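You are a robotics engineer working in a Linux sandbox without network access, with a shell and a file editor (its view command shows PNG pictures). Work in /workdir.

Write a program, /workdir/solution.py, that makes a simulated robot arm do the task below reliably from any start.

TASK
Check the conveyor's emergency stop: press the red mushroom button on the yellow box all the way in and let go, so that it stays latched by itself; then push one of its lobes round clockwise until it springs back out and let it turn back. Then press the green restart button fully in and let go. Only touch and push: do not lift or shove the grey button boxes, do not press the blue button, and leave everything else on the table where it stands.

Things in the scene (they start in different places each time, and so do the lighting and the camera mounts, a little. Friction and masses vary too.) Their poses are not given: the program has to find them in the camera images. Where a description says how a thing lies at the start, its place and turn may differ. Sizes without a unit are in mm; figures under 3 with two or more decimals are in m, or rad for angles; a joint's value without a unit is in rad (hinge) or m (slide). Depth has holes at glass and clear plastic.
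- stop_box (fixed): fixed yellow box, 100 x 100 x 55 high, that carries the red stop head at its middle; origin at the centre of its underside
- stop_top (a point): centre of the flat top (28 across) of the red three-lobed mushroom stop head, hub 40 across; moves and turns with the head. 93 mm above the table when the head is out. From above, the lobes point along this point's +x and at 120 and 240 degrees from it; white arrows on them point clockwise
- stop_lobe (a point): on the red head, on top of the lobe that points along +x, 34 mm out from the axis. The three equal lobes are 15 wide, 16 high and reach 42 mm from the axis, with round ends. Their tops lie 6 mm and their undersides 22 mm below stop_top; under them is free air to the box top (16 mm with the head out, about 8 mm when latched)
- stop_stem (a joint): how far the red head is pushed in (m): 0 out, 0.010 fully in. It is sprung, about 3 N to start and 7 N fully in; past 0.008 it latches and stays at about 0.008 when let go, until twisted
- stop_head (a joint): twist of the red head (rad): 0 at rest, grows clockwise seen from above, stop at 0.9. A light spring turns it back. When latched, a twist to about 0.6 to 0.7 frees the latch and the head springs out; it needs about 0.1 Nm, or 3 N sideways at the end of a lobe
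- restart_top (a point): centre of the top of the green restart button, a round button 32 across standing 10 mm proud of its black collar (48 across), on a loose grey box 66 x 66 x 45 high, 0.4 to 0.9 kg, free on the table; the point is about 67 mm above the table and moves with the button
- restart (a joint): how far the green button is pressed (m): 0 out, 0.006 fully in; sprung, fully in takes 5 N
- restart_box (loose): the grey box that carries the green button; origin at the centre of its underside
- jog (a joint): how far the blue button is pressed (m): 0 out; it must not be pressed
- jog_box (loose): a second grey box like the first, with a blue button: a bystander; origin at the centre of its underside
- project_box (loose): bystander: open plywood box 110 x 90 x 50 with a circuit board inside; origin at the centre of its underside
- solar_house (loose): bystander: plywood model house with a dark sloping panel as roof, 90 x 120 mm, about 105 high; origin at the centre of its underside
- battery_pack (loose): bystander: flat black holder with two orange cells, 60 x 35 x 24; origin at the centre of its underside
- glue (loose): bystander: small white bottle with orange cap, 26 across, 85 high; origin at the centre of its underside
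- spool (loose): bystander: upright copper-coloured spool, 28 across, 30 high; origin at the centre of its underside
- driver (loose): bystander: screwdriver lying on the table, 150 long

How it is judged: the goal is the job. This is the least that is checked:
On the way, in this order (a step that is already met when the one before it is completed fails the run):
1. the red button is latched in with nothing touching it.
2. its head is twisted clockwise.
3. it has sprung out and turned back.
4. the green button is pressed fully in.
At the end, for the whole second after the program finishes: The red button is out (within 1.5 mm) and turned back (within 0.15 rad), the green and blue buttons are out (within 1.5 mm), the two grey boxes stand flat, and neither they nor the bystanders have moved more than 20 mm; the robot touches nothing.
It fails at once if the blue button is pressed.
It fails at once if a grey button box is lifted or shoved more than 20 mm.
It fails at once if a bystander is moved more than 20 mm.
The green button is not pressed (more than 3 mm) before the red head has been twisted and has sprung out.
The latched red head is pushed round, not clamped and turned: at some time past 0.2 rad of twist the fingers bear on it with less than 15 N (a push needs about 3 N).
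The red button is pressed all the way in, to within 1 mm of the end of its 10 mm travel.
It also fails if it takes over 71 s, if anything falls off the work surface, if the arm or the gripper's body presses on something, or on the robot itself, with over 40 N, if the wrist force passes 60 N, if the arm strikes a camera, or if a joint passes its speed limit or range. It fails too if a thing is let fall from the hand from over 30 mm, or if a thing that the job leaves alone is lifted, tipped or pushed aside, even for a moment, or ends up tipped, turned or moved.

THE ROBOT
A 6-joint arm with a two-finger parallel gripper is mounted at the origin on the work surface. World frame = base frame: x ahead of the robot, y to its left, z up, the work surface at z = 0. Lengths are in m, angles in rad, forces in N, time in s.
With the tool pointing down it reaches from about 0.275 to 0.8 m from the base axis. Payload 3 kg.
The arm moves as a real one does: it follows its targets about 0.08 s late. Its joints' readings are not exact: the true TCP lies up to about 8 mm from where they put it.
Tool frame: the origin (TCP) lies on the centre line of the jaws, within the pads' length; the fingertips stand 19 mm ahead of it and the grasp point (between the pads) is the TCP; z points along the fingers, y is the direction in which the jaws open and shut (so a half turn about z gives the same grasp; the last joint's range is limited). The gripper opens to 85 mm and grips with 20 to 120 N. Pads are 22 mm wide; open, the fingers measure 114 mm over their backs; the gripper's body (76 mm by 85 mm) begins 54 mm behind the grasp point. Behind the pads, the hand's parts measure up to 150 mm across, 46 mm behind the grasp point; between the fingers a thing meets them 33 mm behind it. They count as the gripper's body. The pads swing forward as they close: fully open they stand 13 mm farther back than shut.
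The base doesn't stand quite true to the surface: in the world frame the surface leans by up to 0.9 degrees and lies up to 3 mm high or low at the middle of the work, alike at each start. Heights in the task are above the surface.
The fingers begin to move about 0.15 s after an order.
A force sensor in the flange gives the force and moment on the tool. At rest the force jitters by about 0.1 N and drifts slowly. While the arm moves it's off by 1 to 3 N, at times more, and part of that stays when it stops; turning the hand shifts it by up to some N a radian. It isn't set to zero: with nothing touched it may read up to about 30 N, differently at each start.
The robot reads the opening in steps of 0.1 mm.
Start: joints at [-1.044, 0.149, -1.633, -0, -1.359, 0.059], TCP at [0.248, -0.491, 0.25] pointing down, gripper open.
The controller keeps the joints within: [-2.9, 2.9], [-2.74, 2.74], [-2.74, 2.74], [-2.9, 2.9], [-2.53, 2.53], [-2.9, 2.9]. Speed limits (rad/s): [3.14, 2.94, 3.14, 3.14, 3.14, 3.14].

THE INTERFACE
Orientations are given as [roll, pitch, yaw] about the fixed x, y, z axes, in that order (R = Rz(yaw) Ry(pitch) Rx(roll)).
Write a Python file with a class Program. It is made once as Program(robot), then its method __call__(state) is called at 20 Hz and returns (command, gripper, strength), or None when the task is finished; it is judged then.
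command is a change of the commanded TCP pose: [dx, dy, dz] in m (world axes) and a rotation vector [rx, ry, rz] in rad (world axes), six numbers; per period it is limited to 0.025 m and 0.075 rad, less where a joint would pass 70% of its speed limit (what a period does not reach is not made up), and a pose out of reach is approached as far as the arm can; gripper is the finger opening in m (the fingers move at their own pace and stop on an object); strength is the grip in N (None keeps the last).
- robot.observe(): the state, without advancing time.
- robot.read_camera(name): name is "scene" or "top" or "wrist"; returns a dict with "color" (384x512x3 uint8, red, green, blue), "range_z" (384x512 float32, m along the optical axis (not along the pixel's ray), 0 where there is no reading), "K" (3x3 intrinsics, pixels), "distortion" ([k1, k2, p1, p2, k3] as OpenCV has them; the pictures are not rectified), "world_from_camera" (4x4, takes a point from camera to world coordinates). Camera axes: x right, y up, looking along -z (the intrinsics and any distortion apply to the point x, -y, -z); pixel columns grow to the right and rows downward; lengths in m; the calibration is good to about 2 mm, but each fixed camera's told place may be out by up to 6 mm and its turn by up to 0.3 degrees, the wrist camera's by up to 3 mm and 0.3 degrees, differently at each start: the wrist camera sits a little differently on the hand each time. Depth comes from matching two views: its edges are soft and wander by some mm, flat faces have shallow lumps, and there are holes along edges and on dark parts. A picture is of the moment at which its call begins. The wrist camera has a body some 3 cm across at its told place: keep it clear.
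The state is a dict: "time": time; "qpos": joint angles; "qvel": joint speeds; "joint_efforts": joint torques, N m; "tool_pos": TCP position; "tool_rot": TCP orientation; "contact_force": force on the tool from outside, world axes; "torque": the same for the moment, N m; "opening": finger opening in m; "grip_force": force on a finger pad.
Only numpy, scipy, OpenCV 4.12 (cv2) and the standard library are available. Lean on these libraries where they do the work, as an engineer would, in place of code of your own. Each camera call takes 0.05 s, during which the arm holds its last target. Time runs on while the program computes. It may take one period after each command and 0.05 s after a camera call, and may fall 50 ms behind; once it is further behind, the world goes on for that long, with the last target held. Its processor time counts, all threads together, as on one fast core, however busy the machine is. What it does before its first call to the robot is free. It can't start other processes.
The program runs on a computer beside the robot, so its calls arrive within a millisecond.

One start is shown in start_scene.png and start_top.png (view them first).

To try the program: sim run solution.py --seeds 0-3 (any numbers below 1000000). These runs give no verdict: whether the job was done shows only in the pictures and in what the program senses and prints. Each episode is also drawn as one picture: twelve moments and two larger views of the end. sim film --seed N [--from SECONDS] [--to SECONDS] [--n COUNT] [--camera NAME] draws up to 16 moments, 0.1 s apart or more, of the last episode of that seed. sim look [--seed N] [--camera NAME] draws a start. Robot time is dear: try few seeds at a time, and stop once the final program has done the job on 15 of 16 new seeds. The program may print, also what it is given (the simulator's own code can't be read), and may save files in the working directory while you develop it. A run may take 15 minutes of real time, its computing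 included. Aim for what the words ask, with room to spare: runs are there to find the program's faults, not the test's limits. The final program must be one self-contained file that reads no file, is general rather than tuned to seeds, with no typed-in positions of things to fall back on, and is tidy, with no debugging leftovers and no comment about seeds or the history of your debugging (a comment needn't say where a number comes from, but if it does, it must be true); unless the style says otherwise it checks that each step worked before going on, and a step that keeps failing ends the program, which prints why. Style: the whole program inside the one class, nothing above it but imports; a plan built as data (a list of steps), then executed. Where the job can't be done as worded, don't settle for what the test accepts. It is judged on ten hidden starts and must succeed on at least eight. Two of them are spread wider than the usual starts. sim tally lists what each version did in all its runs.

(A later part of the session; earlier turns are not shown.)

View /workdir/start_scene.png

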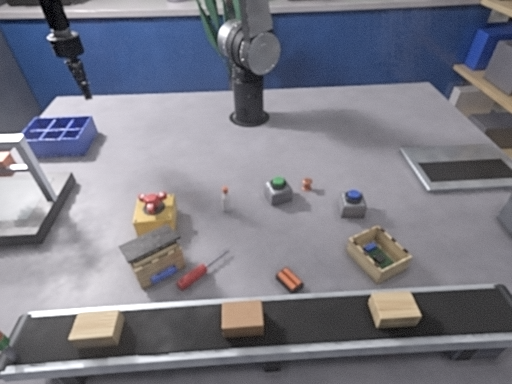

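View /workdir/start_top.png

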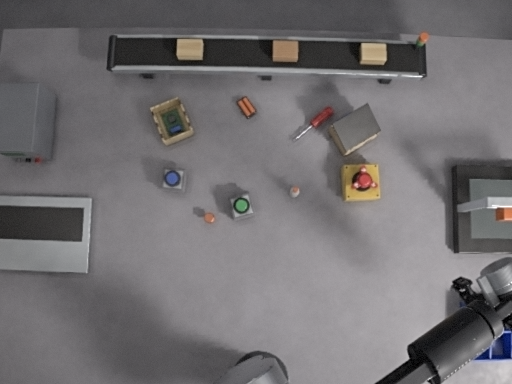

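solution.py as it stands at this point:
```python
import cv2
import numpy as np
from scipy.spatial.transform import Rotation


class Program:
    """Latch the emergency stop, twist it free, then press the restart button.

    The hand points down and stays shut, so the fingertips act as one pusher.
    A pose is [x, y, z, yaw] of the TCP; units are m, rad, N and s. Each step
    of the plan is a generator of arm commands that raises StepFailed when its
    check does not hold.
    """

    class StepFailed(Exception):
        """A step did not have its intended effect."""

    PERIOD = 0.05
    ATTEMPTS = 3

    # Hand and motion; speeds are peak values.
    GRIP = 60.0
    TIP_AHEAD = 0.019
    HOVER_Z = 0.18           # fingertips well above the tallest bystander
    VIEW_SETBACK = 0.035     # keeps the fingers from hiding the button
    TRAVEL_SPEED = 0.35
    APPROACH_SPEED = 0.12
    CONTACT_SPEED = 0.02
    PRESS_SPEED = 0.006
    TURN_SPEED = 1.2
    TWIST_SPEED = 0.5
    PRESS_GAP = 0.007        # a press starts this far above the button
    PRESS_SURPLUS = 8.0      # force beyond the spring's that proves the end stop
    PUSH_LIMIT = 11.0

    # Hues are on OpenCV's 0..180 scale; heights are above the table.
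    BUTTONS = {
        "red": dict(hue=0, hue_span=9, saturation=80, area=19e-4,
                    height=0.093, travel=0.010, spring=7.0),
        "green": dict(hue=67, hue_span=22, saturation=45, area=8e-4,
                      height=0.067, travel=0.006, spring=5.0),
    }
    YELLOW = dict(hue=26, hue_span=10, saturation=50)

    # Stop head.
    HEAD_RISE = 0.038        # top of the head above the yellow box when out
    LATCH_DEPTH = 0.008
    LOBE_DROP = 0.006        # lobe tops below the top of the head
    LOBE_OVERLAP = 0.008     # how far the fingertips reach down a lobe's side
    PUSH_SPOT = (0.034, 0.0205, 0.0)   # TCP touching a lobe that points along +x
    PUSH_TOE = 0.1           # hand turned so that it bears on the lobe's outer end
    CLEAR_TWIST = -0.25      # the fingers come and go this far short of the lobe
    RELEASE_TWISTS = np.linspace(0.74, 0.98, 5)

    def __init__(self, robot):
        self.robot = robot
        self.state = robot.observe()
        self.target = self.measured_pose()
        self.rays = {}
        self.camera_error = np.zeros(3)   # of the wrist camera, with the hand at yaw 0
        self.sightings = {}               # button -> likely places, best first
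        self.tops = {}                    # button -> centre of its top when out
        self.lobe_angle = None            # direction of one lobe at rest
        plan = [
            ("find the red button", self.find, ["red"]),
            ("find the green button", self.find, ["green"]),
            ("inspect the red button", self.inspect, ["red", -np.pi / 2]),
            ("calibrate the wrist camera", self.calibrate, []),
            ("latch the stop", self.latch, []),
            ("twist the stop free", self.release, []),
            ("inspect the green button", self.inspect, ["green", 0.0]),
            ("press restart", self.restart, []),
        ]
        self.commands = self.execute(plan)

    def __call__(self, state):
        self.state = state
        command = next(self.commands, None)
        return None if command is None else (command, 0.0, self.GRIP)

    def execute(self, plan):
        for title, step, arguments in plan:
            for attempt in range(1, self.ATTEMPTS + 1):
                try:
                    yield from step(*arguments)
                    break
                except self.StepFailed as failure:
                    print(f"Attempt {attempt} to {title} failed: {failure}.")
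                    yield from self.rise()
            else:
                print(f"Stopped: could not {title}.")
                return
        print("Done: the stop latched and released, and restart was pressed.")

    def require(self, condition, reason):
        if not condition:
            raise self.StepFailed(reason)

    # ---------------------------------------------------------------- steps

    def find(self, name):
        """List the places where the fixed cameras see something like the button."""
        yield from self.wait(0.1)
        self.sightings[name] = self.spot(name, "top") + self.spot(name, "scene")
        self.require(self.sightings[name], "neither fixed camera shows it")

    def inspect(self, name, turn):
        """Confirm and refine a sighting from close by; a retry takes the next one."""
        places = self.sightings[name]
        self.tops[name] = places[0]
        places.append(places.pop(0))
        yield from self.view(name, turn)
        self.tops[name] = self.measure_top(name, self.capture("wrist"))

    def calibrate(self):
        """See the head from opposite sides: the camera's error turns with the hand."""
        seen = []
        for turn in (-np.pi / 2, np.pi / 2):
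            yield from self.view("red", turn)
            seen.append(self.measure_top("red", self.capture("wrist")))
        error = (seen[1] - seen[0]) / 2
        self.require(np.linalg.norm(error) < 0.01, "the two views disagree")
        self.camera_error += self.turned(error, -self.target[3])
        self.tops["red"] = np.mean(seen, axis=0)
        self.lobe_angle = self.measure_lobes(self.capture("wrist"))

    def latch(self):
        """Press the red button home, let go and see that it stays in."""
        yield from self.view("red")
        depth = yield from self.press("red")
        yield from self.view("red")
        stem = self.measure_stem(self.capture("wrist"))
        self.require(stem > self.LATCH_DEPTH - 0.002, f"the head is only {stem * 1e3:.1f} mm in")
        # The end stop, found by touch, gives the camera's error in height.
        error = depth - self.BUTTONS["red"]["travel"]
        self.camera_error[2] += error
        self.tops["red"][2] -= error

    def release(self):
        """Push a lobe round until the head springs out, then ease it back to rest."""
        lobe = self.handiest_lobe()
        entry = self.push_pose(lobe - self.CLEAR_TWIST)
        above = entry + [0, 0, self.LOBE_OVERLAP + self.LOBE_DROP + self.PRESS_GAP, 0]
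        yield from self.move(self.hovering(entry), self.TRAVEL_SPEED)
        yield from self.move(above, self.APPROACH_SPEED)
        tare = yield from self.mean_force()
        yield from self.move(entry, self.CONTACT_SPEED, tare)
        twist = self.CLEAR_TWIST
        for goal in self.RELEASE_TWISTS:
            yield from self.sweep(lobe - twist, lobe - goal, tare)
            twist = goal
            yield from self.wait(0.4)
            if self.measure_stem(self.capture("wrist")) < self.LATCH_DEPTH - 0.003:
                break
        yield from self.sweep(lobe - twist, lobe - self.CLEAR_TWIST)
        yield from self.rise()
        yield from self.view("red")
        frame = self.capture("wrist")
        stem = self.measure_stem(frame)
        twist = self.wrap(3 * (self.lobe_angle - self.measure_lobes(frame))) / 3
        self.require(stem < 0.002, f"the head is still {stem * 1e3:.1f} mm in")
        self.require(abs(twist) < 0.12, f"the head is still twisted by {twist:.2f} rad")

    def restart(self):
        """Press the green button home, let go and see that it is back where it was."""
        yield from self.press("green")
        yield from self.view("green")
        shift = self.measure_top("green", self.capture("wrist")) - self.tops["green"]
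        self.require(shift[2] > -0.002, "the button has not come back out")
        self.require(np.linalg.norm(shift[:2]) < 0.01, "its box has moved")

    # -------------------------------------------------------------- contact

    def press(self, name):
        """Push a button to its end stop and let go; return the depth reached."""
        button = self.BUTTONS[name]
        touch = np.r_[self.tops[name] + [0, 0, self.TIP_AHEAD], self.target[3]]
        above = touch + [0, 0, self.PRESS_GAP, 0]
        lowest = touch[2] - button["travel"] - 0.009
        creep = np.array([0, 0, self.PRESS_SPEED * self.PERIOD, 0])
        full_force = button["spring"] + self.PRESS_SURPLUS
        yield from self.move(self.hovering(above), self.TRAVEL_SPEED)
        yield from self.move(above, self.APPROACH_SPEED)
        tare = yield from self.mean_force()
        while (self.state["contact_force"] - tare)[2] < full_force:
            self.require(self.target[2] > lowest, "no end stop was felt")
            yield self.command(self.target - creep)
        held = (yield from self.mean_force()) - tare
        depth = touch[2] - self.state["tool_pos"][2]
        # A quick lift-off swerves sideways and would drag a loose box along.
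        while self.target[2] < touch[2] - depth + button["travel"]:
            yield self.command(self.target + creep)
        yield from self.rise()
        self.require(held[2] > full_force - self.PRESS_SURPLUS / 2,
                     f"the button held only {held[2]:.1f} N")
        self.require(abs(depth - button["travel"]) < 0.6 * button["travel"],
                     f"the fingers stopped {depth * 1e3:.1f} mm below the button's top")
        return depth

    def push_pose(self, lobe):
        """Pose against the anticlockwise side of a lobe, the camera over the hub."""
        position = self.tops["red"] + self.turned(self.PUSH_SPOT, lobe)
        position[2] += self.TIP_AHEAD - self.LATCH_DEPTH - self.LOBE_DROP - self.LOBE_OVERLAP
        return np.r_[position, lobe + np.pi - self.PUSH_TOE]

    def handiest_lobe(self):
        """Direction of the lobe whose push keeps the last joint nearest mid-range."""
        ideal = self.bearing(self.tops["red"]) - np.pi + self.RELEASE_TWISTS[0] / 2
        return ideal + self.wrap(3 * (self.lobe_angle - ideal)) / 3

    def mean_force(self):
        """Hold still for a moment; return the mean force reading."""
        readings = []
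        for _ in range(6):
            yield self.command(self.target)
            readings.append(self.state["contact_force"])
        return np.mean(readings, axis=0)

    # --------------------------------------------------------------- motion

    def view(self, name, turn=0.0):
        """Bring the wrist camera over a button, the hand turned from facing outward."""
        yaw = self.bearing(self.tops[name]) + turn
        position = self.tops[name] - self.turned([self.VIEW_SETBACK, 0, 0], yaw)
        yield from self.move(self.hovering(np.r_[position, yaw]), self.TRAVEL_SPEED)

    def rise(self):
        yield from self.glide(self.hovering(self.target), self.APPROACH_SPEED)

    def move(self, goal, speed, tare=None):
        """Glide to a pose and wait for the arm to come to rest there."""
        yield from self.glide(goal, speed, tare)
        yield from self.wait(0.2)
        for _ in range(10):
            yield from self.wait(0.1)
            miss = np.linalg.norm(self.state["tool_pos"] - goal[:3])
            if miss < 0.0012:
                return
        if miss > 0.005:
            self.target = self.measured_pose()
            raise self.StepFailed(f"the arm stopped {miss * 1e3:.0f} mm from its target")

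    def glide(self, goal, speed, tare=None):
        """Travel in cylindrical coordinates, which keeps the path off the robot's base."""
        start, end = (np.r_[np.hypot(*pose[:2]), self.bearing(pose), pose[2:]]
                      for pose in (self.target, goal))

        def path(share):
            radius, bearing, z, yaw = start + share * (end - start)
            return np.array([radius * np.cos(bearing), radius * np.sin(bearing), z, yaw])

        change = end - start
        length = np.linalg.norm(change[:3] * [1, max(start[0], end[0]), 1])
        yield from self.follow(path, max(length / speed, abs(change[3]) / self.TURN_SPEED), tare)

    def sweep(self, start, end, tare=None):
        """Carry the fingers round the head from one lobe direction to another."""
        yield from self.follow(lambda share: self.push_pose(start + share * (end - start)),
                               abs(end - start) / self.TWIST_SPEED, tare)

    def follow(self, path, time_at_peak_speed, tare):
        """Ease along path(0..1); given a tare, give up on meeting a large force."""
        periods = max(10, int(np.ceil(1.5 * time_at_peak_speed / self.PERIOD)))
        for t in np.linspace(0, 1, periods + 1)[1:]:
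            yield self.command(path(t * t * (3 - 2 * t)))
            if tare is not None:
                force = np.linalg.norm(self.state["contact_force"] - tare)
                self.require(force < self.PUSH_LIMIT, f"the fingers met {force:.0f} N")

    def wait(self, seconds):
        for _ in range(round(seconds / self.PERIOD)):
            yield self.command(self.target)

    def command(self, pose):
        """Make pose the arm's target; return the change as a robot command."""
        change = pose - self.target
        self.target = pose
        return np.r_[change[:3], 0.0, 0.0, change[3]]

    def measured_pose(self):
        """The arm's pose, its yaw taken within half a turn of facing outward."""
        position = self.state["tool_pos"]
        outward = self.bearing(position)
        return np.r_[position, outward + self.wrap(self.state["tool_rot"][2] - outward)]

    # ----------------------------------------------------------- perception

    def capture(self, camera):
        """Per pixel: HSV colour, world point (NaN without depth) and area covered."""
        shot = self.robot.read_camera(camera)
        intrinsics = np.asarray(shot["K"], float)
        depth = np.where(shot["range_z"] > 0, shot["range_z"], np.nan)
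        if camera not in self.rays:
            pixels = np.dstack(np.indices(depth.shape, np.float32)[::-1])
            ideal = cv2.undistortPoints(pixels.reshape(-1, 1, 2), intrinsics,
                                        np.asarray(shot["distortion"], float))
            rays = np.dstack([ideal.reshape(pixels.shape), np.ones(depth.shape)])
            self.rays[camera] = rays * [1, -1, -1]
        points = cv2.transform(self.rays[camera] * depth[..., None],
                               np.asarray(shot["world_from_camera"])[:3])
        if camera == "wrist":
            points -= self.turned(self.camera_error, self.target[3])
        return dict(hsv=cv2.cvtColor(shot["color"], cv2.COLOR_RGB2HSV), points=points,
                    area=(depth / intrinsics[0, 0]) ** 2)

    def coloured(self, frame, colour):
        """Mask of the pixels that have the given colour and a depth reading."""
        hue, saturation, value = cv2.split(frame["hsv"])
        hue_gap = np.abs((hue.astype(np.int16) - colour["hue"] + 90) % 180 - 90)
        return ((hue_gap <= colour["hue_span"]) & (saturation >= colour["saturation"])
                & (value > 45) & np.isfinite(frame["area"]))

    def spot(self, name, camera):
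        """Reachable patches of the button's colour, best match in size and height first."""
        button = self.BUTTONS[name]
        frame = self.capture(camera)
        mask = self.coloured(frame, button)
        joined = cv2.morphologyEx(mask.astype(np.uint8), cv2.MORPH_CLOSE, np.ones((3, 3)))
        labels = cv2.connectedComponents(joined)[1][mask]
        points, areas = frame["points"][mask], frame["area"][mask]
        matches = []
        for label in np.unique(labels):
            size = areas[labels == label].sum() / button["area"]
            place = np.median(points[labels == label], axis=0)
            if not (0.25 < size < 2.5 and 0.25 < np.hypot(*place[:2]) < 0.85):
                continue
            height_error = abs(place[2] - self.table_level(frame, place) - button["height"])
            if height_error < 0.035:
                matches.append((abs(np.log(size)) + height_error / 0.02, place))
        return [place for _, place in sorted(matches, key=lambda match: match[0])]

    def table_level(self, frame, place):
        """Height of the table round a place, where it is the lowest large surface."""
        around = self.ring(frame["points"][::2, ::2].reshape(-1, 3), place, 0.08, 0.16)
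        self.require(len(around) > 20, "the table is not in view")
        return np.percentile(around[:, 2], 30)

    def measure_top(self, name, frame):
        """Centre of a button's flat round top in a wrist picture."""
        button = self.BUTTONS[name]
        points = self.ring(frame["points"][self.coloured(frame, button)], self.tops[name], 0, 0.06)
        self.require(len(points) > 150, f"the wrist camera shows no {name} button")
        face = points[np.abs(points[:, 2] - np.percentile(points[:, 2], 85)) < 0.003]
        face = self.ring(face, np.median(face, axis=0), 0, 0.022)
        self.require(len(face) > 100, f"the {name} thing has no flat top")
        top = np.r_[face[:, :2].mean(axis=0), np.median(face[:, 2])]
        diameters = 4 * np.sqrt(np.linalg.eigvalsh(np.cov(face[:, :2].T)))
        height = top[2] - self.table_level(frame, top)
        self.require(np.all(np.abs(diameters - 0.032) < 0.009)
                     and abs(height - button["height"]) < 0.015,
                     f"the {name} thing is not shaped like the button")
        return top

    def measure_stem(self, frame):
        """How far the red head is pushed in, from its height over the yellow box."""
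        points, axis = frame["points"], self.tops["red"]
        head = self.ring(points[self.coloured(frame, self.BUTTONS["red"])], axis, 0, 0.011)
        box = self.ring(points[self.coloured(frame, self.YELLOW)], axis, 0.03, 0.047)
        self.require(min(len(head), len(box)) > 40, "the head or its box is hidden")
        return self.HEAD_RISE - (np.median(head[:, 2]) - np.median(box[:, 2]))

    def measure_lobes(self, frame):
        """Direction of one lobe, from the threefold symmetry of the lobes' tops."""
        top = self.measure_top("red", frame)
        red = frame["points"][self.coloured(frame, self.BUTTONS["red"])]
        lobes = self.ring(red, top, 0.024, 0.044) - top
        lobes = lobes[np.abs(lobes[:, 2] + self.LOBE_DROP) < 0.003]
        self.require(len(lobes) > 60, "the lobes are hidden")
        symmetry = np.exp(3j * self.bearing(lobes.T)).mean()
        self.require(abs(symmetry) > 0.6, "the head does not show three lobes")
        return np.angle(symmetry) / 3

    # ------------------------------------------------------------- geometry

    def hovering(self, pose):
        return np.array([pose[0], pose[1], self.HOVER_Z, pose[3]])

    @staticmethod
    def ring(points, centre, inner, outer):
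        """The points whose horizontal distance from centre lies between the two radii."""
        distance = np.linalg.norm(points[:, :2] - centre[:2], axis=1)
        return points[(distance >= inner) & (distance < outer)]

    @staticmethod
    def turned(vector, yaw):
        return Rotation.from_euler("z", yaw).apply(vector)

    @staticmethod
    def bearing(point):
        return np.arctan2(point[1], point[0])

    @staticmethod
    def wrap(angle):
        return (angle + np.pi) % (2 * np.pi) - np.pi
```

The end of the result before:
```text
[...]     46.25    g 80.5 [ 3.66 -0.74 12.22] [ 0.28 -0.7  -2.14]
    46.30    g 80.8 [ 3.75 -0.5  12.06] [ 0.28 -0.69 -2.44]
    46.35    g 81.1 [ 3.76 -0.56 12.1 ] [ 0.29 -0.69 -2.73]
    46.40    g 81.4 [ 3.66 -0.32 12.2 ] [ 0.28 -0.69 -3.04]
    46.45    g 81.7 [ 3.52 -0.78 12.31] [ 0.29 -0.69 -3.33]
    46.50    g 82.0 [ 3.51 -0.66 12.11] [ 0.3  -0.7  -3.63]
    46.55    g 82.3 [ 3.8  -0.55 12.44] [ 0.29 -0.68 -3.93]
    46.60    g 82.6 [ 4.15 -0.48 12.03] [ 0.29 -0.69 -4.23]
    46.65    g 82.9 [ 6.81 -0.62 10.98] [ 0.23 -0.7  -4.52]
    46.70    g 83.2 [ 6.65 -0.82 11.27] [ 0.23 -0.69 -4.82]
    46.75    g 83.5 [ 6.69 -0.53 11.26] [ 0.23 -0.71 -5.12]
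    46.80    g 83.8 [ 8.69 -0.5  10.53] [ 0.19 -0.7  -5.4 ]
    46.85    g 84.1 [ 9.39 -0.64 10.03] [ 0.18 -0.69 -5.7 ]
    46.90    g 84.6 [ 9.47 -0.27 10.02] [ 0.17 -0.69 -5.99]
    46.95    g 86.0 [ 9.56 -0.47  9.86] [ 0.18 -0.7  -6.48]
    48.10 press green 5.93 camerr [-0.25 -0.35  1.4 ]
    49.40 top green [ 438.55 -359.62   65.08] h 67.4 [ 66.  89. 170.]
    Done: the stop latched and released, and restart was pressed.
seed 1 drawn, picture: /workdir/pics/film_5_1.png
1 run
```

```bash
cd /workdir; python3 - <<'E'
s=open('solution.py').read()
a=s.index("        # A quick lift-off"); b=s.index("        yield from self.rise()\n        self.require(held")
s=s[:a]+"""        # A sharp start frees all joints at once; a slow one swerves and drags a loose box.
        yield self.command(self.target + [0, 0, self.LIFT_OFF, 0])
"""+s[b:]
s=s.replace("    PRESS_SURPLUS =","    LIFT_OFF = 0.02          # and ends with this step upward\n    PRESS_SURPLUS =")
s=s.replace("PUSH_LIMIT = 11.0","PUSH_LIMIT = 14.0")
open('solution.py','w').write(s)
E
cat solution.py dbg_tail.py > dbg.py; cat >> dbg.py <<'E'
    VERB=False
    def execute(s,plan): return Base.execute(s,[plan[1]]+plan[-2:])
E
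sim run dbg.py --seeds 1-3
```

```text
seed 1: ran (10.9 s)
  peaks (forces smoothed over 0.04 s; joint_speed as a share of its limit): {'wrist_N': 14.08, 'joint_speed': 0.19}
  printed:
    0.10 spot green top [[ 437.26 -349.     49.37]]
    0.10 spot green scene [[ 450.79 -356.71   48.62]]
    1.70 top green [ 441.2  -361.18   66.4 ] h 67.4 [ 66.  86. 172.]
    8.25 press green 7.29 camerr [0. 0. 0.]
    9.55 top green [ 439.22 -360.27   66.53] h 67.5 [ 66.  89. 170.]
    Done: the stop latched and released, and restart was pressed.
seed 2: ran (13.35 s)
  peaks (forces smoothed over 0.04 s; joint_speed as a share of its limit): {'wrist_N': 18.22, 'joint_speed': 0.2}
  printed:
    0.10 spot green top [[415.67 297.26  66.3 ]]
    0.10 spot green scene [[419.8  298.63  66.06]]
    4.60 top green [411.78 293.83  72.82] h 67.6 [ 66.  94. 170.]
    10.70 press green 5.33 camerr [0. 0. 0.]
    12.00 top green [410.73 292.93  72.81] h 67.7 [ 66.  95. 170.]
    Done: the stop latched and released, and restart was pressed.
seed 3: ran (11.85 s)
  peaks (forces smoothed over 0.04 s; joint_speed as a share of its limit): {'wrist_N': 18.85, 'joint_speed': 0.19}
  printed:
    0.10 spot green top [[ 549.74 -284.8    55.68]]
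    0.10 spot green scene [[ 556.51 -279.55   53.39]]
    2.10 top green [ 549.48 -284.23   68.59] h 67.7 [ 66. 107. 155.]
    9.00 press green 8.25 camerr [0. 0. 0.]
    10.50 top green [ 547.38 -283.4    68.61] h 67.7 [ 66. 107. 156.]
    Done: the stop latched and released, and restart was pressed.
seed 1 drawn, picture: /workdir/pics/film_8_1.png
seed 2 drawn, picture: /workdir/pics/film_8_2.png
seed 3 drawn, picture: /workdir/pics/film_8_3.png
3 run
```

```bash
cd /workdir; python3 - <<'E'
s=open('solution.py').read()
a=s.index("        # A sharp start"); b=s.index("        yield from self.rise()\n        self.require(held")
s=s[:a]+"""        # Joint friction makes the arm swerve toward its base as it reverses. A sharp
        # step up and slightly outward keeps that from dragging a loose box along.
        lift_off = self.turned(self.LIFT_OFF, self.bearing(touch))
        yield self.command(self.target + np.r_[lift_off, 0])
"""+s[b:]
s=s.replace("    LIFT_OFF = 0.02          # and ends with this step upward\n","    LIFT_OFF = (0.004, 0.0, 0.02)\n")
open('solution.py','w').write(s)
E
sed -i 's/VERB=True/VERB=False/' dbg_tail.py; cat solution.py dbg_tail.py > dbg.py; sim run dbg.py --seeds 2-6
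```

```text
seed 2: ran (55.9 s)
  peaks (forces smoothed over 0.04 s; joint_speed as a share of its limit): {'wrist_N': 19.03, 'joint_speed': 0.4}
  printed:
    0.10 spot red top [[586.1   70.02  84.59]]
    0.10 spot red scene [[596.35  73.61  80.89]]
    0.30 spot green top [[415.55 297.67  67.39]]
    0.30 spot green scene [[423.54 297.07  66.75]]
    4.00 top red [579.71  72.29  96.3 ] h 94.3 [  0. 142. 194.]
    4.85 top red [579.76  72.13  96.28] h 94.3 [  0. 142. 194.]
    9.15 top red [586.46  70.19  96.34] h 93.7 [  0. 139. 198.]
    9.15 top red [583.12  70.84  96.3 ] h 93.6 [  0. 139. 197.]
    18.20 press red 9.38 camerr [-1.37 -3.2   0.03]
    19.70 stem 7.93 twist -0.003
    24.10 peak [-0.52  0.5   0.7 ] q6 -0.72
    27.40 peak [-5.47 -6.37  5.45] q6 0.31
    27.80 stem 7.49 twist 0.549
    28.35 peak [-6.22 -7.16  6.51] q6 0.38
    28.75 stem 7.60 twist 0.606
    29.30 peak [-6.74 -8.27  6.6 ] q6 0.44
    29.70 stem 7.83 twist 0.661
    Attempt 1 to twist the stop free failed: the fingers met 14 N.
    36.10 peak [-0.76  0.93  0.86] q6 -0.72
    39.40 peak [-3.15 -4.97 -1.78] q6 0.31
    39.80 stem 0.01 twist 0.662
    45.45 stem -0.13 twist -0.002
    45.45 top red [583.17  71.17  96.88] h 93.8 [  0. 135. 189.]
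    47.05 top green [410.73 297.39  73.53] h 67.7 [ 66.  94. 170.]
    53.25 press green 5.97 camerr [-1.37 -3.2  -0.59]
    54.55 top green [410.85 297.34  73.44] h 67.7 [ 66.  95. 169.]
    Done: the stop latched and released, and restart was pressed.
seed 3: ran (51.8 s)
  peaks (forces smoothed over 0.04 s; joint_speed as a share of its limit): {'wrist_N': 17.95, 'joint_speed': 0.39}
  printed:
    0.10 spot red top [[373.9  315.32  89.58]]
    0.10 spot red scene [[383.32 316.93  81.11]]
    0.30 spot green top [[ 549.14 -285.21   56.92]]
    0.30 spot green scene [[ 554.97 -278.52   53.81]]
    5.15 top red [374.15 318.55 101.82] h 94.4 [  0. 154. 171.]
    6.00 top red [374.18 318.62 101.82] h 94.4 [  0. 154. 171.]
    10.30 top red [376.79 323.21 101.81] h 93.4 [  0. 142. 174.]
    10.30 top red [375.44 320.86 101.8 ] h 93.4 [  0. 142. 174.]
    19.45 press red 11.93 camerr [ 0.9  -2.48 -0.  ]
    20.65 stem 8.10 twist 0.012
    25.05 peak [0.34 0.79 0.71] q6 -0.74
    28.35 peak [-5.94 -5.76  5.19] q6 0.30
    28.75 stem 7.71 twist 0.573
    29.30 peak [-6.96 -6.2   6.31] q6 0.36
    29.70 stem 7.92 twist 0.633
    30.25 peak [-8.19 -6.87  6.75] q6 0.43
    30.65 stem 8.06 twist 0.691
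    31.20 peak [-9.19 -7.03  6.76] q6 0.49
    31.60 stem 8.33 twist 0.747
    32.15 peak [-9.93 -7.45  5.68] q6 0.56
    32.55 stem 8.74 twist 0.806
    38.90 stem 0.10 twist 0.009
    38.90 top red [375.5  321.04  99.86] h 93.4 [  0. 143. 182.]
    42.30 top green [ 549.75 -281.58   66.66] h 67.7 [ 66. 107. 155.]
    48.95 press green 6.28 camerr [ 0.9  -2.48  1.92]
    50.45 top green [ 549.73 -281.68   66.62] h 67.7 [ 66. 107. 156.]
    Done: the stop latched and released, and restart was pressed.
seed 4: ran (56.1 s)
  peaks (forces smoothed over 0.04 s; joint_speed as a share of its limit): {'wrist_N': 18.91, 'joint_speed': 0.38}
  printed:
    0.10 spot red top [[658.56  87.88  78.44]]
    0.10 spot red scene [[673.4   89.56  87.28]]
    0.30 spot green top [[525.41 310.04  61.68]]
    0.30 spot green scene [[ 535.97  308.5    71.18]
     [-760.12  -92.    210.54]]
    4.45 top red [664.98  89.67  96.25] h 94.1 [  1. 142. 182.]
    5.30 top red [664.76  89.65  96.22] h 94.0 [  1. 144. 182.]
    9.60 top red [669.15  92.89  96.3 ] h 93.0 [  1. 130. 180.]
    9.60 top red [667.05  91.28  96.25] h 93.0 [  1. 131. 180.]
    18.95 press red 8.38 camerr [ 1.31 -2.39  0.04]
    20.55 stem 8.00 twist 0.001
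    25.05 peak [-0.38  0.87  0.23] q6 -0.70
    28.35 peak [-7.21 -7.73  2.37] q6 0.33
    28.75 stem 8.06 twist 0.505
    Attempt 1 to twist the stop free failed: the fingers met 14 N.
    35.25 peak [-0.31 -0.13 -0.8 ] q6 -0.70
    38.55 peak [-4.64 -5.63 -2.19] q6 0.33
    38.95 stem 0.04 twist 0.752
    44.60 stem 0.09 twist 0.003
    44.60 top red [666.97  91.4   97.88] h 93.6 [  1. 145. 179.]
    47.00 top green [531.36 311.56  74.79] h 67.8 [ 67.  96. 157.]
    53.25 press green 6.17 camerr [ 1.31 -2.39 -1.58]
    54.75 top green [531.48 311.49  74.79] h 67.6 [ 67.  95. 158.]
    Done: the stop latched and released, and restart was pressed.
seed 5: ran (45.85 s)
  peaks (forces smoothed over 0.04 s; joint_speed as a share of its limit): {'wrist_N': 18.0, 'joint_speed': 0.4}
  printed:
    0.10 spot red top [[ 564.68 -318.63   70.97]]
    0.10 spot red scene [[ 581.53 -314.95   81.7 ]]
    0.30 spot green top [[644.46  25.71  52.23]]
    0.30 spot green scene [[652.56  21.41  63.61]]
    2.80 top red [ 565.96 -322.42   91.8 ] h 93.5 [  0. 148. 197.]
    3.85 top red [ 565.78 -322.76   91.76] h 93.4 [  0. 148. 197.]
    8.15 top red [ 574.38 -320.7    91.8 ] h 92.9 [  0. 143. 202.]
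    8.15 top red [ 570.04 -321.78   91.77] h 92.9 [  0. 142. 202.]
    17.90 press red 9.57 camerr [ 3.02 -3.23  0.02]
    19.40 stem 8.07 twist -0.001
    23.60 peak [-0.79 -0.94 -0.18] q6 0.44
    26.90 peak [-7.19 -4.57  6.  ] q6 1.48
    27.30 stem 7.78 twist 0.651
    27.85 peak [-6.84 -4.36  5.13] q6 1.54
    28.25 stem 7.37 twist 0.726
    28.80 peak [-6.78 -4.08  5.54] q6 1.61
    29.20 stem 0.03 twist 0.889
    34.80 stem 0.21 twist -0.004
    34.80 top red [ 570.07 -321.68   92.21] h 93.3 [  0. 144. 200.]
    36.65 top green [646.87  24.65  71.03] h 67.5 [ 66. 108. 166.]
    43.00 press green 6.30 camerr [ 3.02 -3.23 -0.41]
    44.50 top green [646.7   24.59  71.  ] h 67.4 [ 66. 108. 166.]
    Done: the stop latched and released, and restart was pressed.
seed 6: ran (45.95 s)
  peaks (forces smoothed over 0.04 s; joint_speed as a share of its limit): {'wrist_N': 18.22, 'joint_speed': 0.43}
  printed:
    0.10 spot red top [[ 514.25 -276.07   87.82]]
    0.10 spot red scene [[ 535.34 -269.26   79.52]]
    0.30 spot green top [[625.81 -92.32  66.04]]
    0.30 spot green scene [[638.58 -88.88  62.73]]
    2.65 top red [ 514.58 -275.87   94.42] h 94.1 [  0. 143. 185.]
    3.50 top red [ 514.6  -275.7    94.48] h 94.2 [  0. 143. 186.]
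    7.80 top red [ 520.57 -277.91   94.47] h 93.3 [  0. 139. 198.]
    7.80 top red [ 517.58 -276.66   94.4 ] h 93.3 [  0. 139. 198.]
    17.40 press red 12.23 camerr [ 0.44 -3.16 -0.  ]
    18.90 stem 7.88 twist -0.001
    24.40 peak [ 0.16 -0.91 -0.04] q6 -1.56
    27.70 peak [ 2.71 -0.06  4.33] q6 -0.58
    28.10 stem 0.07 twist 0.735
    34.65 stem -0.11 twist 0.003
    34.65 top red [ 517.64 -276.85   92.18] h 93.9 [  0. 147. 190.]
    36.75 top green [629.52 -91.57  68.89] h 67.9 [ 66. 102. 166.]
    43.10 press green 5.85 camerr [ 0.44 -3.16  2.23]
    44.60 top green [629.19 -91.62  69.01] h 68.0 [ 66. 101. 166.]
    Done: the stop latched and released, and restart was pressed.
seed 2 drawn, picture: /workdir/pics/film_13_2.png
seed 3 drawn, picture: /workdir/pics/film_13_3.png
seed 4 drawn, picture: /workdir/pics/film_13_4.png
seed 5 drawn, picture: /workdir/pics/film_13_5.png
seed 6 drawn, picture: /workdir/pics/film_13_6.png
5 run
```

```bash
cd /workdir; python3 - <<'E'
import re
s=open('solution.py').read()
s=s.replace("PUSH_SPOT = (0.034, 0.0205, 0.0)","PUSH_SPOT = (0.037, 0.0185, 0.0)")
s=re.sub(r"    PUSH_TOE = .*\n","",s)
s=s.replace("LOBE_OVERLAP = 0.008","LOBE_OVERLAP = 0.010")
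s=s.replace("lobe + np.pi - self.PUSH_TOE]","lobe - np.pi / 2]")
s=s.replace('''"""Pose against the anticlockwise side of a lobe, the camera over the hub."""''','''"""Pose with the pads' flat flank against the anticlockwise side of a lobe.

        The fingers' backs are stepped and would hold the rising head down.
        """''')
s=s.replace('''self.bearing(self.tops["red"]) - np.pi + self''','''self.bearing(self.tops["red"]) + np.pi / 2 + self''')
s=s.replace("""            if not (0.25 < size < 2.5 and 0.25 < np.hypot(*place[:2]) < 0.85):
""","""            reachable = place[0] > 0 and 0.25 < np.hypot(*place[:2]) < 0.85
            if not (reachable and 0.25 < size < 2.5):
""")
open('solution.py','w').write(s)
E
cat solution.py dbg_tail.py > dbg.py; sim run dbg.py --seeds 2-5 | grep -v -e spot -e 'top red'
```

```text
seed 2: ran (43.4 s)
  peaks (forces smoothed over 0.04 s; joint_speed as a share of its limit): {'wrist_N': 19.03, 'joint_speed': 0.39}
  printed:
    18.20 press red 9.38 camerr [-1.37 -3.2   0.03]
    19.70 stem 7.93 twist -0.003
    23.75 peak [-0.57 -0.78 -0.67] q6 -0.17
    27.05 peak [-1.94 -2.29 -2.98] q6 0.83
    27.45 stem -0.12 twist 0.749
    32.95 stem -0.07 twist -0.008
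    34.55 top green [411.11 297.58  73.48] h 67.6 [ 66.  94. 170.]
    40.75 press green 5.91 camerr [-1.37 -3.2  -0.59]
    42.05 top green [410.56 297.5   73.52] h 67.7 [ 66.  95. 169.]
    Done: the stop latched and released, and restart was pressed.
seed 3: ran (46.6 s)
  peaks (forces smoothed over 0.04 s; joint_speed as a share of its limit): {'wrist_N': 17.89, 'joint_speed': 0.39}
  printed:
    19.45 press red 11.93 camerr [ 0.9  -2.48 -0.  ]
    20.65 stem 8.10 twist 0.012
    24.75 peak [ 0.53 -0.77  0.34] q6 -0.17
    28.05 peak [-2.79  1.2   1.74] q6 0.83
    28.45 stem 0.12 twist 0.729
    33.80 stem 0.06 twist 0.003
    37.20 top green [ 549.89 -281.52   66.68] h 67.7 [ 66. 107. 156.]
    43.75 press green 6.30 camerr [ 0.9  -2.48  1.92]
    45.25 top green [ 549.64 -281.91   66.6 ] h 67.7 [ 66. 107. 156.]
    Done: the stop latched and released, and restart was pressed.
seed 4: ran (44.55 s)
  peaks (forces smoothed over 0.04 s; joint_speed as a share of its limit): {'wrist_N': 18.91, 'joint_speed': 0.38}
  printed:
    18.95 press red 8.38 camerr [ 1.31 -2.39  0.04]
    20.55 stem 8.00 twist 0.001
    24.70 peak [-0.19 -0.66  0.59] q6 -0.16
    28.00 peak [-4.77 -3.85 -1.74] q6 0.83
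    28.40 stem -0.41 twist 0.755
    33.95 stem 0.10 twist 0.006
    35.45 top green [531.44 311.36  74.76] h 67.7 [ 67.  95. 157.]
    41.70 press green 6.16 camerr [ 1.31 -2.39 -1.58]
    43.20 top green [531.15 311.52  74.85] h 67.7 [ 67.  95. 158.]
    Done: the stop latched and released, and restart was pressed.
seed 5: ran (46.75 s)
  peaks (forces smoothed over 0.04 s; joint_speed as a share of its limit): {'wrist_N': 18.49, 'joint_speed': 0.4}
  printed:
    17.90 press red 9.57 camerr [ 3.02 -3.23  0.02]
    19.40 stem 8.07 twist -0.001
    24.70 peak [-0.39  0.66 -0.9 ] q6 -1.23
    28.00 peak [-5.26  5.67  0.2 ] q6 -0.18
    28.40 stem 0.22 twist 0.736
    34.75 stem 0.05 twist 0.000
    37.50 top green [646.93  24.77  70.98] h 67.5 [ 66. 108. 166.]
    43.90 press green 6.29 camerr [ 3.02 -3.23 -0.41]
    45.40 top green [646.82  24.46  71.04] h 67.5 [ 66. 108. 166.]
    Done: the stop latched and released, and restart was pressed.
seed 2 drawn, picture: /workdir/pics/film_17_2.png
seed 3 drawn, picture: /workdir/pics/film_17_3.png
seed 4 drawn, picture: /workdir/pics/film_17_4.png
seed 5 drawn, picture: /workdir/pics/film_17_5.png
4 run
```

```bash
cd /workdir; python3 - <<'E'
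s=open('solution.py').read()
s=s.replace('''            ("press restart", self.restart, []),
''','''            ("press the green button", self.press, ["green"]),
            ("confirm the restart", self.confirm_restart, []),
''')
s=s.replace('''    def restart(self):
        """Press the green button home, let go and see that it is back where it was."""
        yield from self.press("green")
''','''    def confirm_restart(self):
        """See that the green button is back where it was before the press."""
''')
s=s.replace("stem < 0.002,","stem < self.OUT_TOLERANCE,").replace("shift[2] > -0.002","shift[2] > -self.OUT_TOLERANCE")
s=s.replace("    YELLOW = dict(hue=26, hue_span=10, saturation=50)\n","    YELLOW = dict(hue=26, hue_span=10, saturation=50)\n    OUT_TOLERANCE = 0.0015\n")
open('solution.py','w').write(s)
E
sed -n 1,215p solution.py; sim run solution.py --seeds 100-107
```

```text
import cv2
import numpy as np
from scipy.spatial.transform import Rotation


class Program:
    """Latch the emergency stop, twist it free, then press the restart button.

    The hand points down and stays shut, so the fingertips act as one pusher.
    A pose is [x, y, z, yaw] of the TCP; units are m, rad, N and s. Each step
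    of the plan is a generator of arm commands that raises StepFailed when its
    check does not hold.
    """

    class StepFailed(Exception):
        """A step did not have its intended effect."""

    PERIOD = 0.05
    ATTEMPTS = 3

    # Hand and motion; speeds are peak values.
    GRIP = 60.0
    TIP_AHEAD = 0.019
    HOVER_Z = 0.18           # fingertips well above the tallest bystander
    VIEW_SETBACK = 0.035     # keeps the fingers from hiding the button
    TRAVEL_SPEED = 0.35
    APPROACH_SPEED = 0.12
    CONTACT_SPEED = 0.02
    PRESS_SPEED = 0.006
    TURN_SPEED = 1.2
    TWIST_SPEED = 0.5
    PRESS_GAP = 0.007        # a press starts this far above the button
    LIFT_OFF = (0.004, 0.0, 0.02)
    PRESS_SURPLUS = 8.0      # force beyond the spring's that proves the end stop
    PUSH_LIMIT = 14.0

    # Hues are on OpenCV's 0..180 scale; heights are above the table.
    BUTTONS = {
        "red": dict(hue=0, hue_span=9, saturation=80, area=19e-4,
                    height=0.093, travel=0.010, spring=7.0),
        "green": dict(hue=67, hue_span=22, saturation=45, area=8e-4,
                      height=0.067, travel=0.006, spring=5.0),
    }
    YELLOW = dict(hue=26, hue_span=10, saturation=50)
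    OUT_TOLERANCE = 0.0015

    # Stop head.
    HEAD_RISE = 0.038        # top of the head above the yellow box when out
    LATCH_DEPTH = 0.008
    LOBE_DROP = 0.006        # lobe tops below the top of the head
    LOBE_OVERLAP = 0.010     # how far the fingertips reach down a lobe's side
    PUSH_SPOT = (0.037, 0.0185, 0.0)   # TCP touching a lobe that points along +x
    CLEAR_TWIST = -0.25      # the fingers come and go this far short of the lobe
    RELEASE_TWISTS = np.linspace(0.74, 0.98, 5)

    def __init__(self, robot):
        self.robot = robot
        self.state = robot.observe()
        self.target = self.measured_pose()
        self.rays = {}
        self.camera_error = np.zeros(3)   # of the wrist camera, with the hand at yaw 0
        self.sightings = {}               # button -> likely places, best first
        self.tops = {}                    # button -> centre of its top when out
        self.lobe_angle = None            # direction of one lobe at rest
        plan = [
            ("find the red button", self.find, ["red"]),
            ("find the green button", self.find, ["green"]),
            ("inspect the red button", self.inspect, ["red", -np.pi / 2]),
            ("calibrate the wrist camera", self.calibrate, []),
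            ("latch the stop", self.latch, []),
            ("twist the stop free", self.release, []),
            ("inspect the green button", self.inspect, ["green", 0.0]),
            ("press the green button", self.press, ["green"]),
            ("confirm the restart", self.confirm_restart, []),
        ]
        self.commands = self.execute(plan)

    def __call__(self, state):
        self.state = state
        command = next(self.commands, None)
        return None if command is None else (command, 0.0, self.GRIP)

    def execute(self, plan):
        for title, step, arguments in plan:
            for attempt in range(1, self.ATTEMPTS + 1):
                try:
                    yield from step(*arguments)
                    break
                except self.StepFailed as failure:
                    print(f"Attempt {attempt} to {title} failed: {failure}.")
                    yield from self.rise()
            else:
                print(f"Stopped: could not {title}.")
                return
        print("Done: the stop latched and released, and restart was pressed.")

    def require(self, condition, reason):
        if not condition:
            raise self.StepFailed(reason)

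    # ---------------------------------------------------------------- steps

    def find(self, name):
        """List the places where the fixed cameras see something like the button."""
        yield from self.wait(0.1)
        self.sightings[name] = self.spot(name, "top") + self.spot(name, "scene")
        self.require(self.sightings[name], "neither fixed camera shows it")

    def inspect(self, name, turn):
        """Confirm and refine a sighting from close by; a retry takes the next one."""
        places = self.sightings[name]
        self.tops[name] = places[0]
        places.append(places.pop(0))
        yield from self.view(name, turn)
        self.tops[name] = self.measure_top(name, self.capture("wrist"))

    def calibrate(self):
        """See the head from opposite sides: the camera's error turns with the hand."""
        seen = []
        for turn in (-np.pi / 2, np.pi / 2):
            yield from self.view("red", turn)
            seen.append(self.measure_top("red", self.capture("wrist")))
        error = (seen[1] - seen[0]) / 2
        self.require(np.linalg.norm(error) < 0.01, "the two views disagree")
        self.camera_error += self.turned(error, -self.target[3])
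        self.tops["red"] = np.mean(seen, axis=0)
        self.lobe_angle = self.measure_lobes(self.capture("wrist"))

    def latch(self):
        """Press the red button home, let go and see that it stays in."""
        yield from self.view("red")
        depth = yield from self.press("red")
        yield from self.view("red")
        stem = self.measure_stem(self.capture("wrist"))
        self.require(stem > self.LATCH_DEPTH - 0.002, f"the head is only {stem * 1e3:.1f} mm in")
        # The end stop, found by touch, gives the camera's error in height.
        error = depth - self.BUTTONS["red"]["travel"]
        self.camera_error[2] += error
        self.tops["red"][2] -= error

    def release(self):
        """Push a lobe round until the head springs out, then ease it back to rest."""
        lobe = self.handiest_lobe()
        entry = self.push_pose(lobe - self.CLEAR_TWIST)
        above = entry + [0, 0, self.LOBE_OVERLAP + self.LOBE_DROP + self.PRESS_GAP, 0]
        yield from self.move(self.hovering(entry), self.TRAVEL_SPEED)
        yield from self.move(above, self.APPROACH_SPEED)
        tare = yield from self.mean_force()
        yield from self.move(entry, self.CONTACT_SPEED, tare)
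        twist = self.CLEAR_TWIST
        for goal in self.RELEASE_TWISTS:
            yield from self.sweep(lobe - twist, lobe - goal, tare)
            twist = goal
            yield from self.wait(0.4)
            if self.measure_stem(self.capture("wrist")) < self.LATCH_DEPTH - 0.003:
                break
        yield from self.sweep(lobe - twist, lobe - self.CLEAR_TWIST)
        yield from self.rise()
        yield from self.view("red")
        frame = self.capture("wrist")
        stem = self.measure_stem(frame)
        twist = self.wrap(3 * (self.lobe_angle - self.measure_lobes(frame))) / 3
        self.require(stem < self.OUT_TOLERANCE, f"the head is still {stem * 1e3:.1f} mm in")
        self.require(abs(twist) < 0.12, f"the head is still twisted by {twist:.2f} rad")

    def confirm_restart(self):
        """See that the green button is back where it was before the press."""
        yield from self.view("green")
        shift = self.measure_top("green", self.capture("wrist")) - self.tops["green"]
        self.require(shift[2] > -self.OUT_TOLERANCE, "the button has not come back out")
        self.require(np.linalg.norm(shift[:2]) < 0.01, "its box has moved")

    # -------------------------------------------------------------- contact

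    def press(self, name):
        """Push a button to its end stop and let go; return the depth reached."""
        button = self.BUTTONS[name]
        touch = np.r_[self.tops[name] + [0, 0, self.TIP_AHEAD], self.target[3]]
        above = touch + [0, 0, self.PRESS_GAP, 0]
        lowest = touch[2] - button["travel"] - 0.009
        creep = np.array([0, 0, self.PRESS_SPEED * self.PERIOD, 0])
        full_force = button["spring"] + self.PRESS_SURPLUS
        yield from self.move(self.hovering(above), self.TRAVEL_SPEED)
        yield from self.move(above, self.APPROACH_SPEED)
        tare = yield from self.mean_force()
        while (self.state["contact_force"] - tare)[2] < full_force:
            self.require(self.target[2] > lowest, "no end stop was felt")
            yield self.command(self.target - creep)
        held = (yield from self.mean_force()) - tare
        depth = touch[2] - self.state["tool_pos"][2]
        # Joint friction makes the arm swerve toward its base as it reverses. A sharp
        # step up and slightly outward keeps that from dragging a loose box along.
        lift_off = self.turned(self.LIFT_OFF, self.bearing(touch))
        yield self.command(self.target + np.r_[lift_off, 0])
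        yield from self.rise()
        self.require(held[2] > full_force - self.PRESS_SURPLUS / 2,
                     f"the button held only {held[2]:.1f} N")
        self.require(abs(depth - button["travel"]) < 0.6 * button["travel"],
                     f"the fingers stopped {depth * 1e3:.1f} mm below the button's top")
        return depth

    def push_pose(self, lobe):
        """Pose with the pads' flat flank against the anticlockwise side of a lobe.

        The fingers' backs are stepped and would hold the rising head down.
        """
        position = self.tops["red"] + self.turned(self.PUSH_SPOT, lobe)
        position[2] += self.TIP_AHEAD - self.LATCH_DEPTH - self.LOBE_DROP - self.LOBE_OVERLAP
        return np.r_[position, lobe - np.pi / 2]

    def handiest_lobe(self):
        """Direction of the lobe whose push keeps the last joint nearest mid-range."""
        ideal = self.bearing(self.tops["red"]) + np.pi / 2 + self.RELEASE_TWISTS[0] / 2
        return ideal + self.wrap(3 * (self.lobe_angle - ideal)) / 3

seed 100: ran (44.05 s)
  peaks (forces smoothed over 0.04 s; joint_speed as a share of its limit): {'wrist_N': 20.3, 'joint_speed': 0.4}
  printed:
    Done: the stop latched and released, and restart was pressed.
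seed 101: ran (45.25 s)
  peaks (forces smoothed over 0.04 s; joint_speed as a share of its limit): {'wrist_N': 17.22, 'joint_speed': 0.41}
  printed:
    Done: the stop latched and released, and restart was pressed.
seed 102: ran (45.4 s)
  peaks (forces smoothed over 0.04 s; joint_speed as a share of its limit): {'wrist_N': 18.69, 'joint_speed': 0.39}
  printed:
    Done: the stop latched and released, and restart was pressed.
seed 103: ran (43.9 s)
  peaks (forces smoothed over 0.04 s; joint_speed as a share of its limit): {'wrist_N': 19.5, 'joint_speed': 0.52}
  printed:
    Done: the stop latched and released, and restart was pressed.
seed 104: ran (45.05 s)
  peaks (forces smoothed over 0.04 s; joint_speed as a share of its limit): {'wrist_N': 19.96, 'joint_speed': 0.39}
  printed:
    Done: the stop latched and released, and restart was pressed.
seed 105: ran (45.25 s)
  peaks (forces smoothed over 0.04 s; joint_speed as a share of its limit): {'wrist_N': 18.28, 'joint_speed': 0.39}
  printed:
    Done: the stop latched and released, and restart was pressed.
seed 106: ran (43.8 s)
  peaks (forces smoothed over 0.04 s; joint_speed as a share of its limit): {'wrist_N': 20.58, 'joint_speed': 0.39}
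  printed:
    Done: the stop latched and released, and restart was pressed.
seed 107: ran (44.25 s)
  peaks (forces smoothed over 0.04 s; joint_speed as a share of its limit): {'wrist_N': 19.93, 'joint_speed': 0.39}
  printed:
    Done: the stop latched and released, and restart was pressed.
seed 100 drawn, picture: /workdir/pics/film_25_100.png
seed 101 drawn, picture: /workdir/pics/film_25_101.png
seed 102 drawn, picture: /workdir/pics/film_25_102.png
seed 103 drawn, picture: /workdir/pics/film_25_103.png
seed 104 drawn, picture: /workdir/pics/film_25_104.png
seed 105 drawn, picture: /workdir/pics/film_25_105.png
seed 106 drawn, picture: /workdir/pics/film_25_106.png
seed 107 drawn, picture: /workdir/pics/film_25_107.png
8 run
```

```bash
cd /workdir; sim run solution.py --seeds 108-115; sim tally; sim film --seed 103 --from 14 --to 42 --n 16 --camera wrist
```

View /workdir/pics/film_25_103.png

```text
seed 108: ran (45.15 s)
  peaks (forces smoothed over 0.04 s; joint_speed as a share of its limit): {'wrist_N': 20.29, 'joint_speed': 0.39}
  printed:
    Done: the stop latched and released, and restart was pressed.
seed 109: ran (44.1 s)
  peaks (forces smoothed over 0.04 s; joint_speed as a share of its limit): {'wrist_N': 22.07, 'joint_speed': 0.42}
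  printed:
    Done: the stop latched and released, and restart was pressed.
seed 110: ran (47.0 s)
  peaks (forces smoothed over 0.04 s; joint_speed as a share of its limit): {'wrist_N': 19.61, 'joint_speed': 0.47}
  printed:
    Done: the stop latched and released, and restart was pressed.
seed 111: ran (46.15 s)
  peaks (forces smoothed over 0.04 s; joint_speed as a share of its limit): {'wrist_N': 20.47, 'joint_speed': 0.39}
  printed:
    Done: the stop latched and released, and restart was pressed.
seed 112: ran (43.25 s)
  peaks (forces smoothed over 0.04 s; joint_speed as a share of its limit): {'wrist_N': 21.85, 'joint_speed': 0.39}
  printed:
    Done: the stop latched and released, and restart was pressed.
seed 113: ran (44.6 s)
  peaks (forces smoothed over 0.04 s; joint_speed as a share of its limit): {'wrist_N': 20.01, 'joint_speed': 0.39}
  printed:
    Done: the stop latched and released, and restart was pressed.
seed 114: ran (45.1 s)
  peaks (forces smoothed over 0.04 s; joint_speed as a share of its limit): {'wrist_N': 18.17, 'joint_speed': 0.39}
  printed:
    Done: the stop latched and released, and restart was pressed.
seed 115: ran (46.5 s)
  peaks (forces smoothed over 0.04 s; joint_speed as a share of its limit): {'wrist_N': 19.83, 'joint_speed': 0.39}
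  printed:
    Done: the stop latched and released, and restart was pressed.
seed 108 drawn, picture: /workdir/pics/film_33_108.png
seed 109 drawn, picture: /workdir/pics/film_33_109.png
seed 110 drawn, picture: /workdir/pics/film_33_110.png
seed 111 drawn, picture: /workdir/pics/film_33_111.png
seed 112 drawn, picture: /workdir/pics/film_33_112.png
seed 113 drawn, picture: /workdir/pics/film_33_113.png
seed 114 drawn, picture: /workdir/pics/film_33_114.png
seed 115 drawn, picture: /workdir/pics/film_33_115.png
8 run
version 1, probe0.py: 2 runs, on seeds 0-1; peak wrist force 0 N, highest fall 0 mm, largest shift of a thing to be left alone 0 mm
version 2, probe1.py: 1 runs, on seeds 1; peak wrist force 17 N, highest fall 0 mm, largest shift of a thing to be left alone 0 mm
version 3, dbg.py: 1 runs, on seeds 1; peak wrist force 20 N, highest fall 0 mm, largest shift of a thing to be left alone 3 mm
version 4, dbg.py: 1 runs, on seeds 1; peak wrist force 20 N, highest fall 0 mm, largest shift of a thing to be left alone 4 mm
version 5, dbg.py: 3 runs, on seeds 1-3; peak wrist force 19 N, highest fall 0 mm, largest shift of a thing to be left alone 3 mm
version 6, dbg.py: 5 runs, on seeds 2-6; peak wrist force 19 N, highest fall 0 mm, largest shift of a thing to be left alone 0 mm
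version 7, dbg.py: 4 runs, on seeds 2-5; peak wrist force 19 N, highest fall 0 mm, largest shift of a thing to be left alone 0 mm
version 8, solution.py as it stands: 16 runs, on seeds 100-115; peak wrist force 22 N, highest fall 0 mm, largest shift of a thing to be left alone 1 mm
picture: /workdir/pics/part_2_103.png
```

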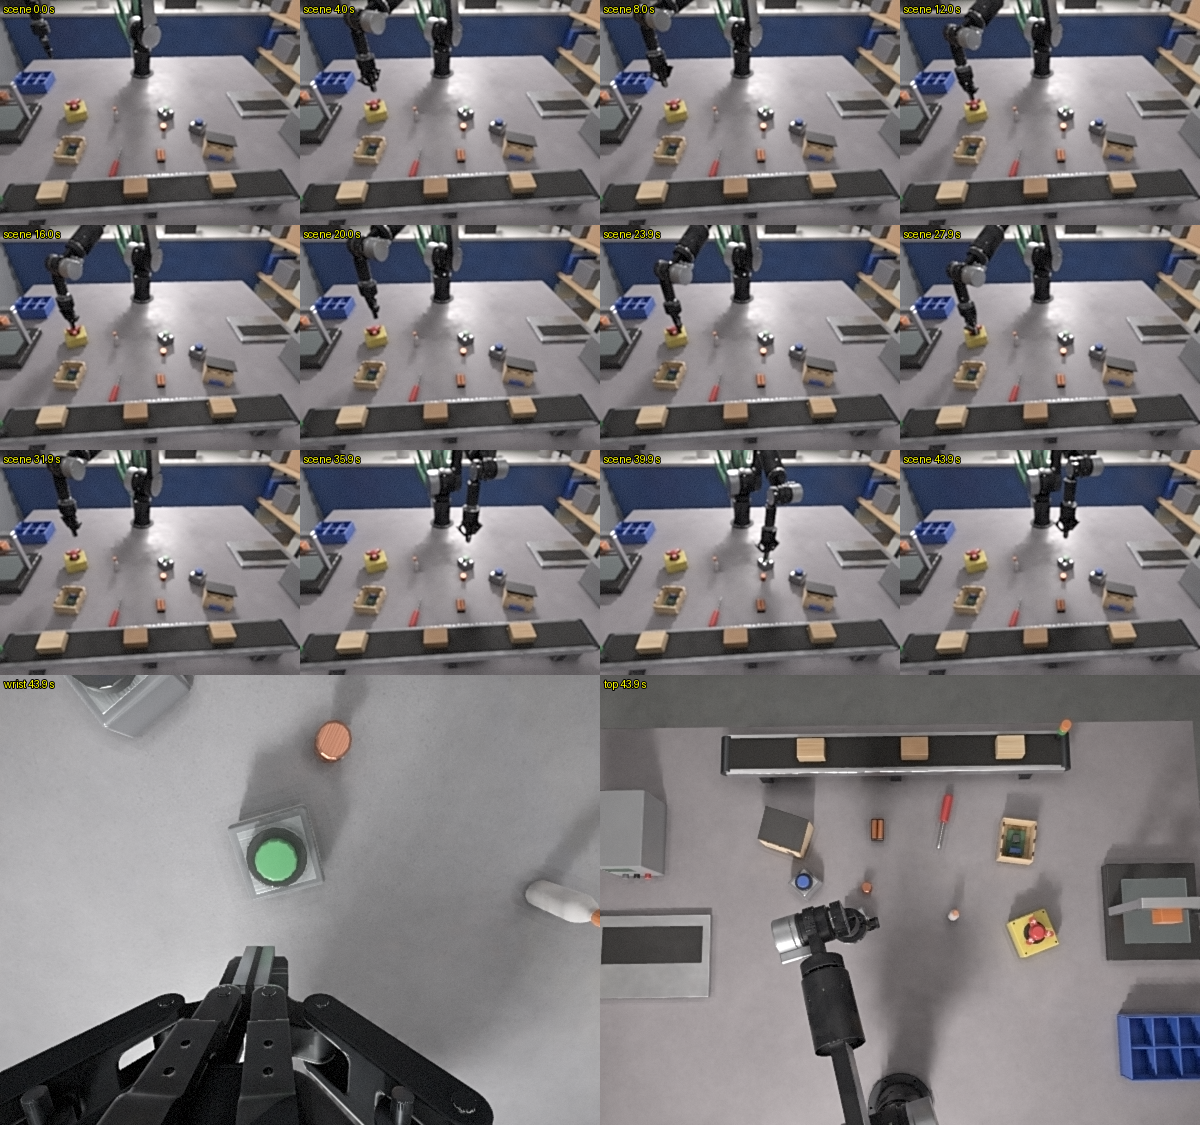

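View /workdir/pics/part_2_103.png

```bash
cd /workdir; rm -rf probe0.py probe1.py an.py dbg.py dbg_tail.py m.png data __pycache__; ls; sim tally | tail -1
```

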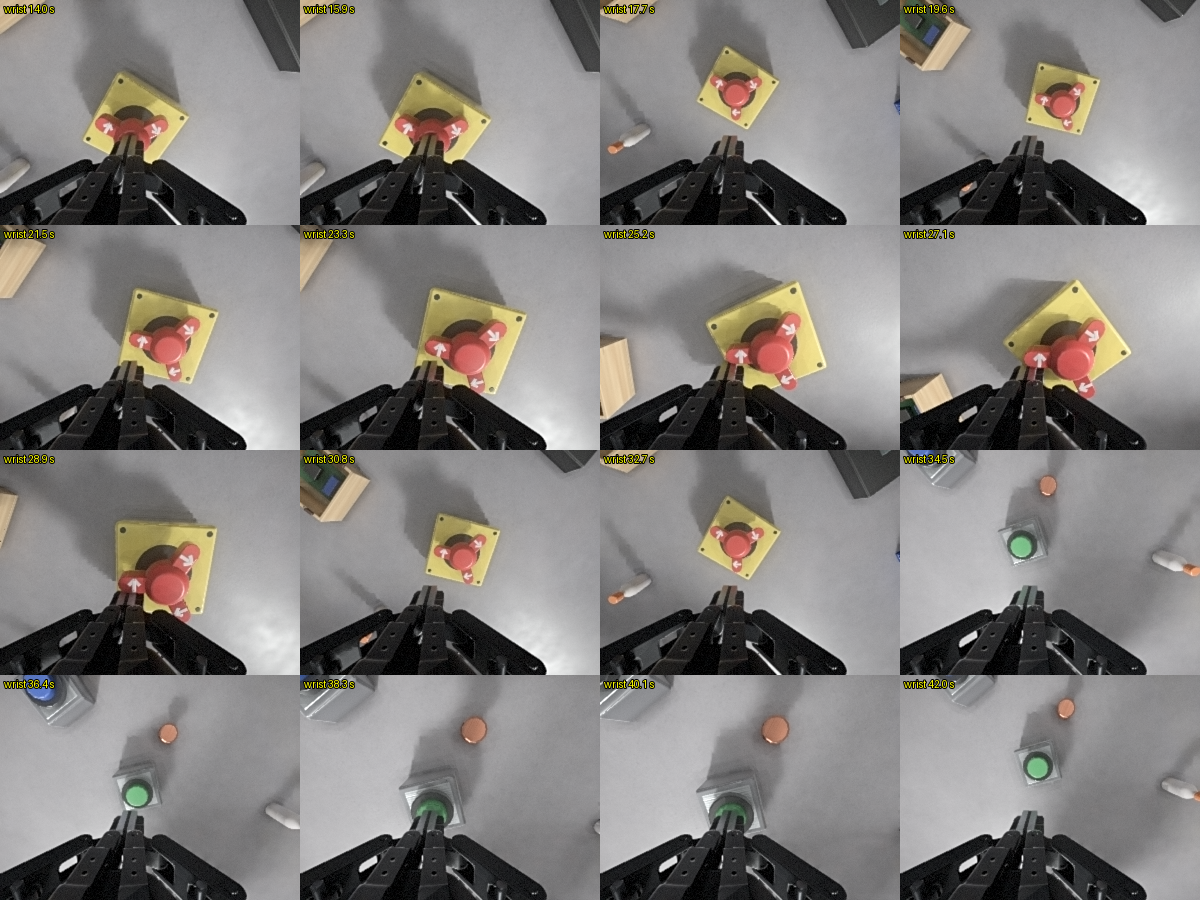

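```text
pics
solution.py
start_scene.png
start_top.png
version 8, solution.py as it stands: 16 runs, on seeds 100-115; peak wrist force 22 N, highest fall 0 mm, largest shift of a thing to be left alone 1 mm
```

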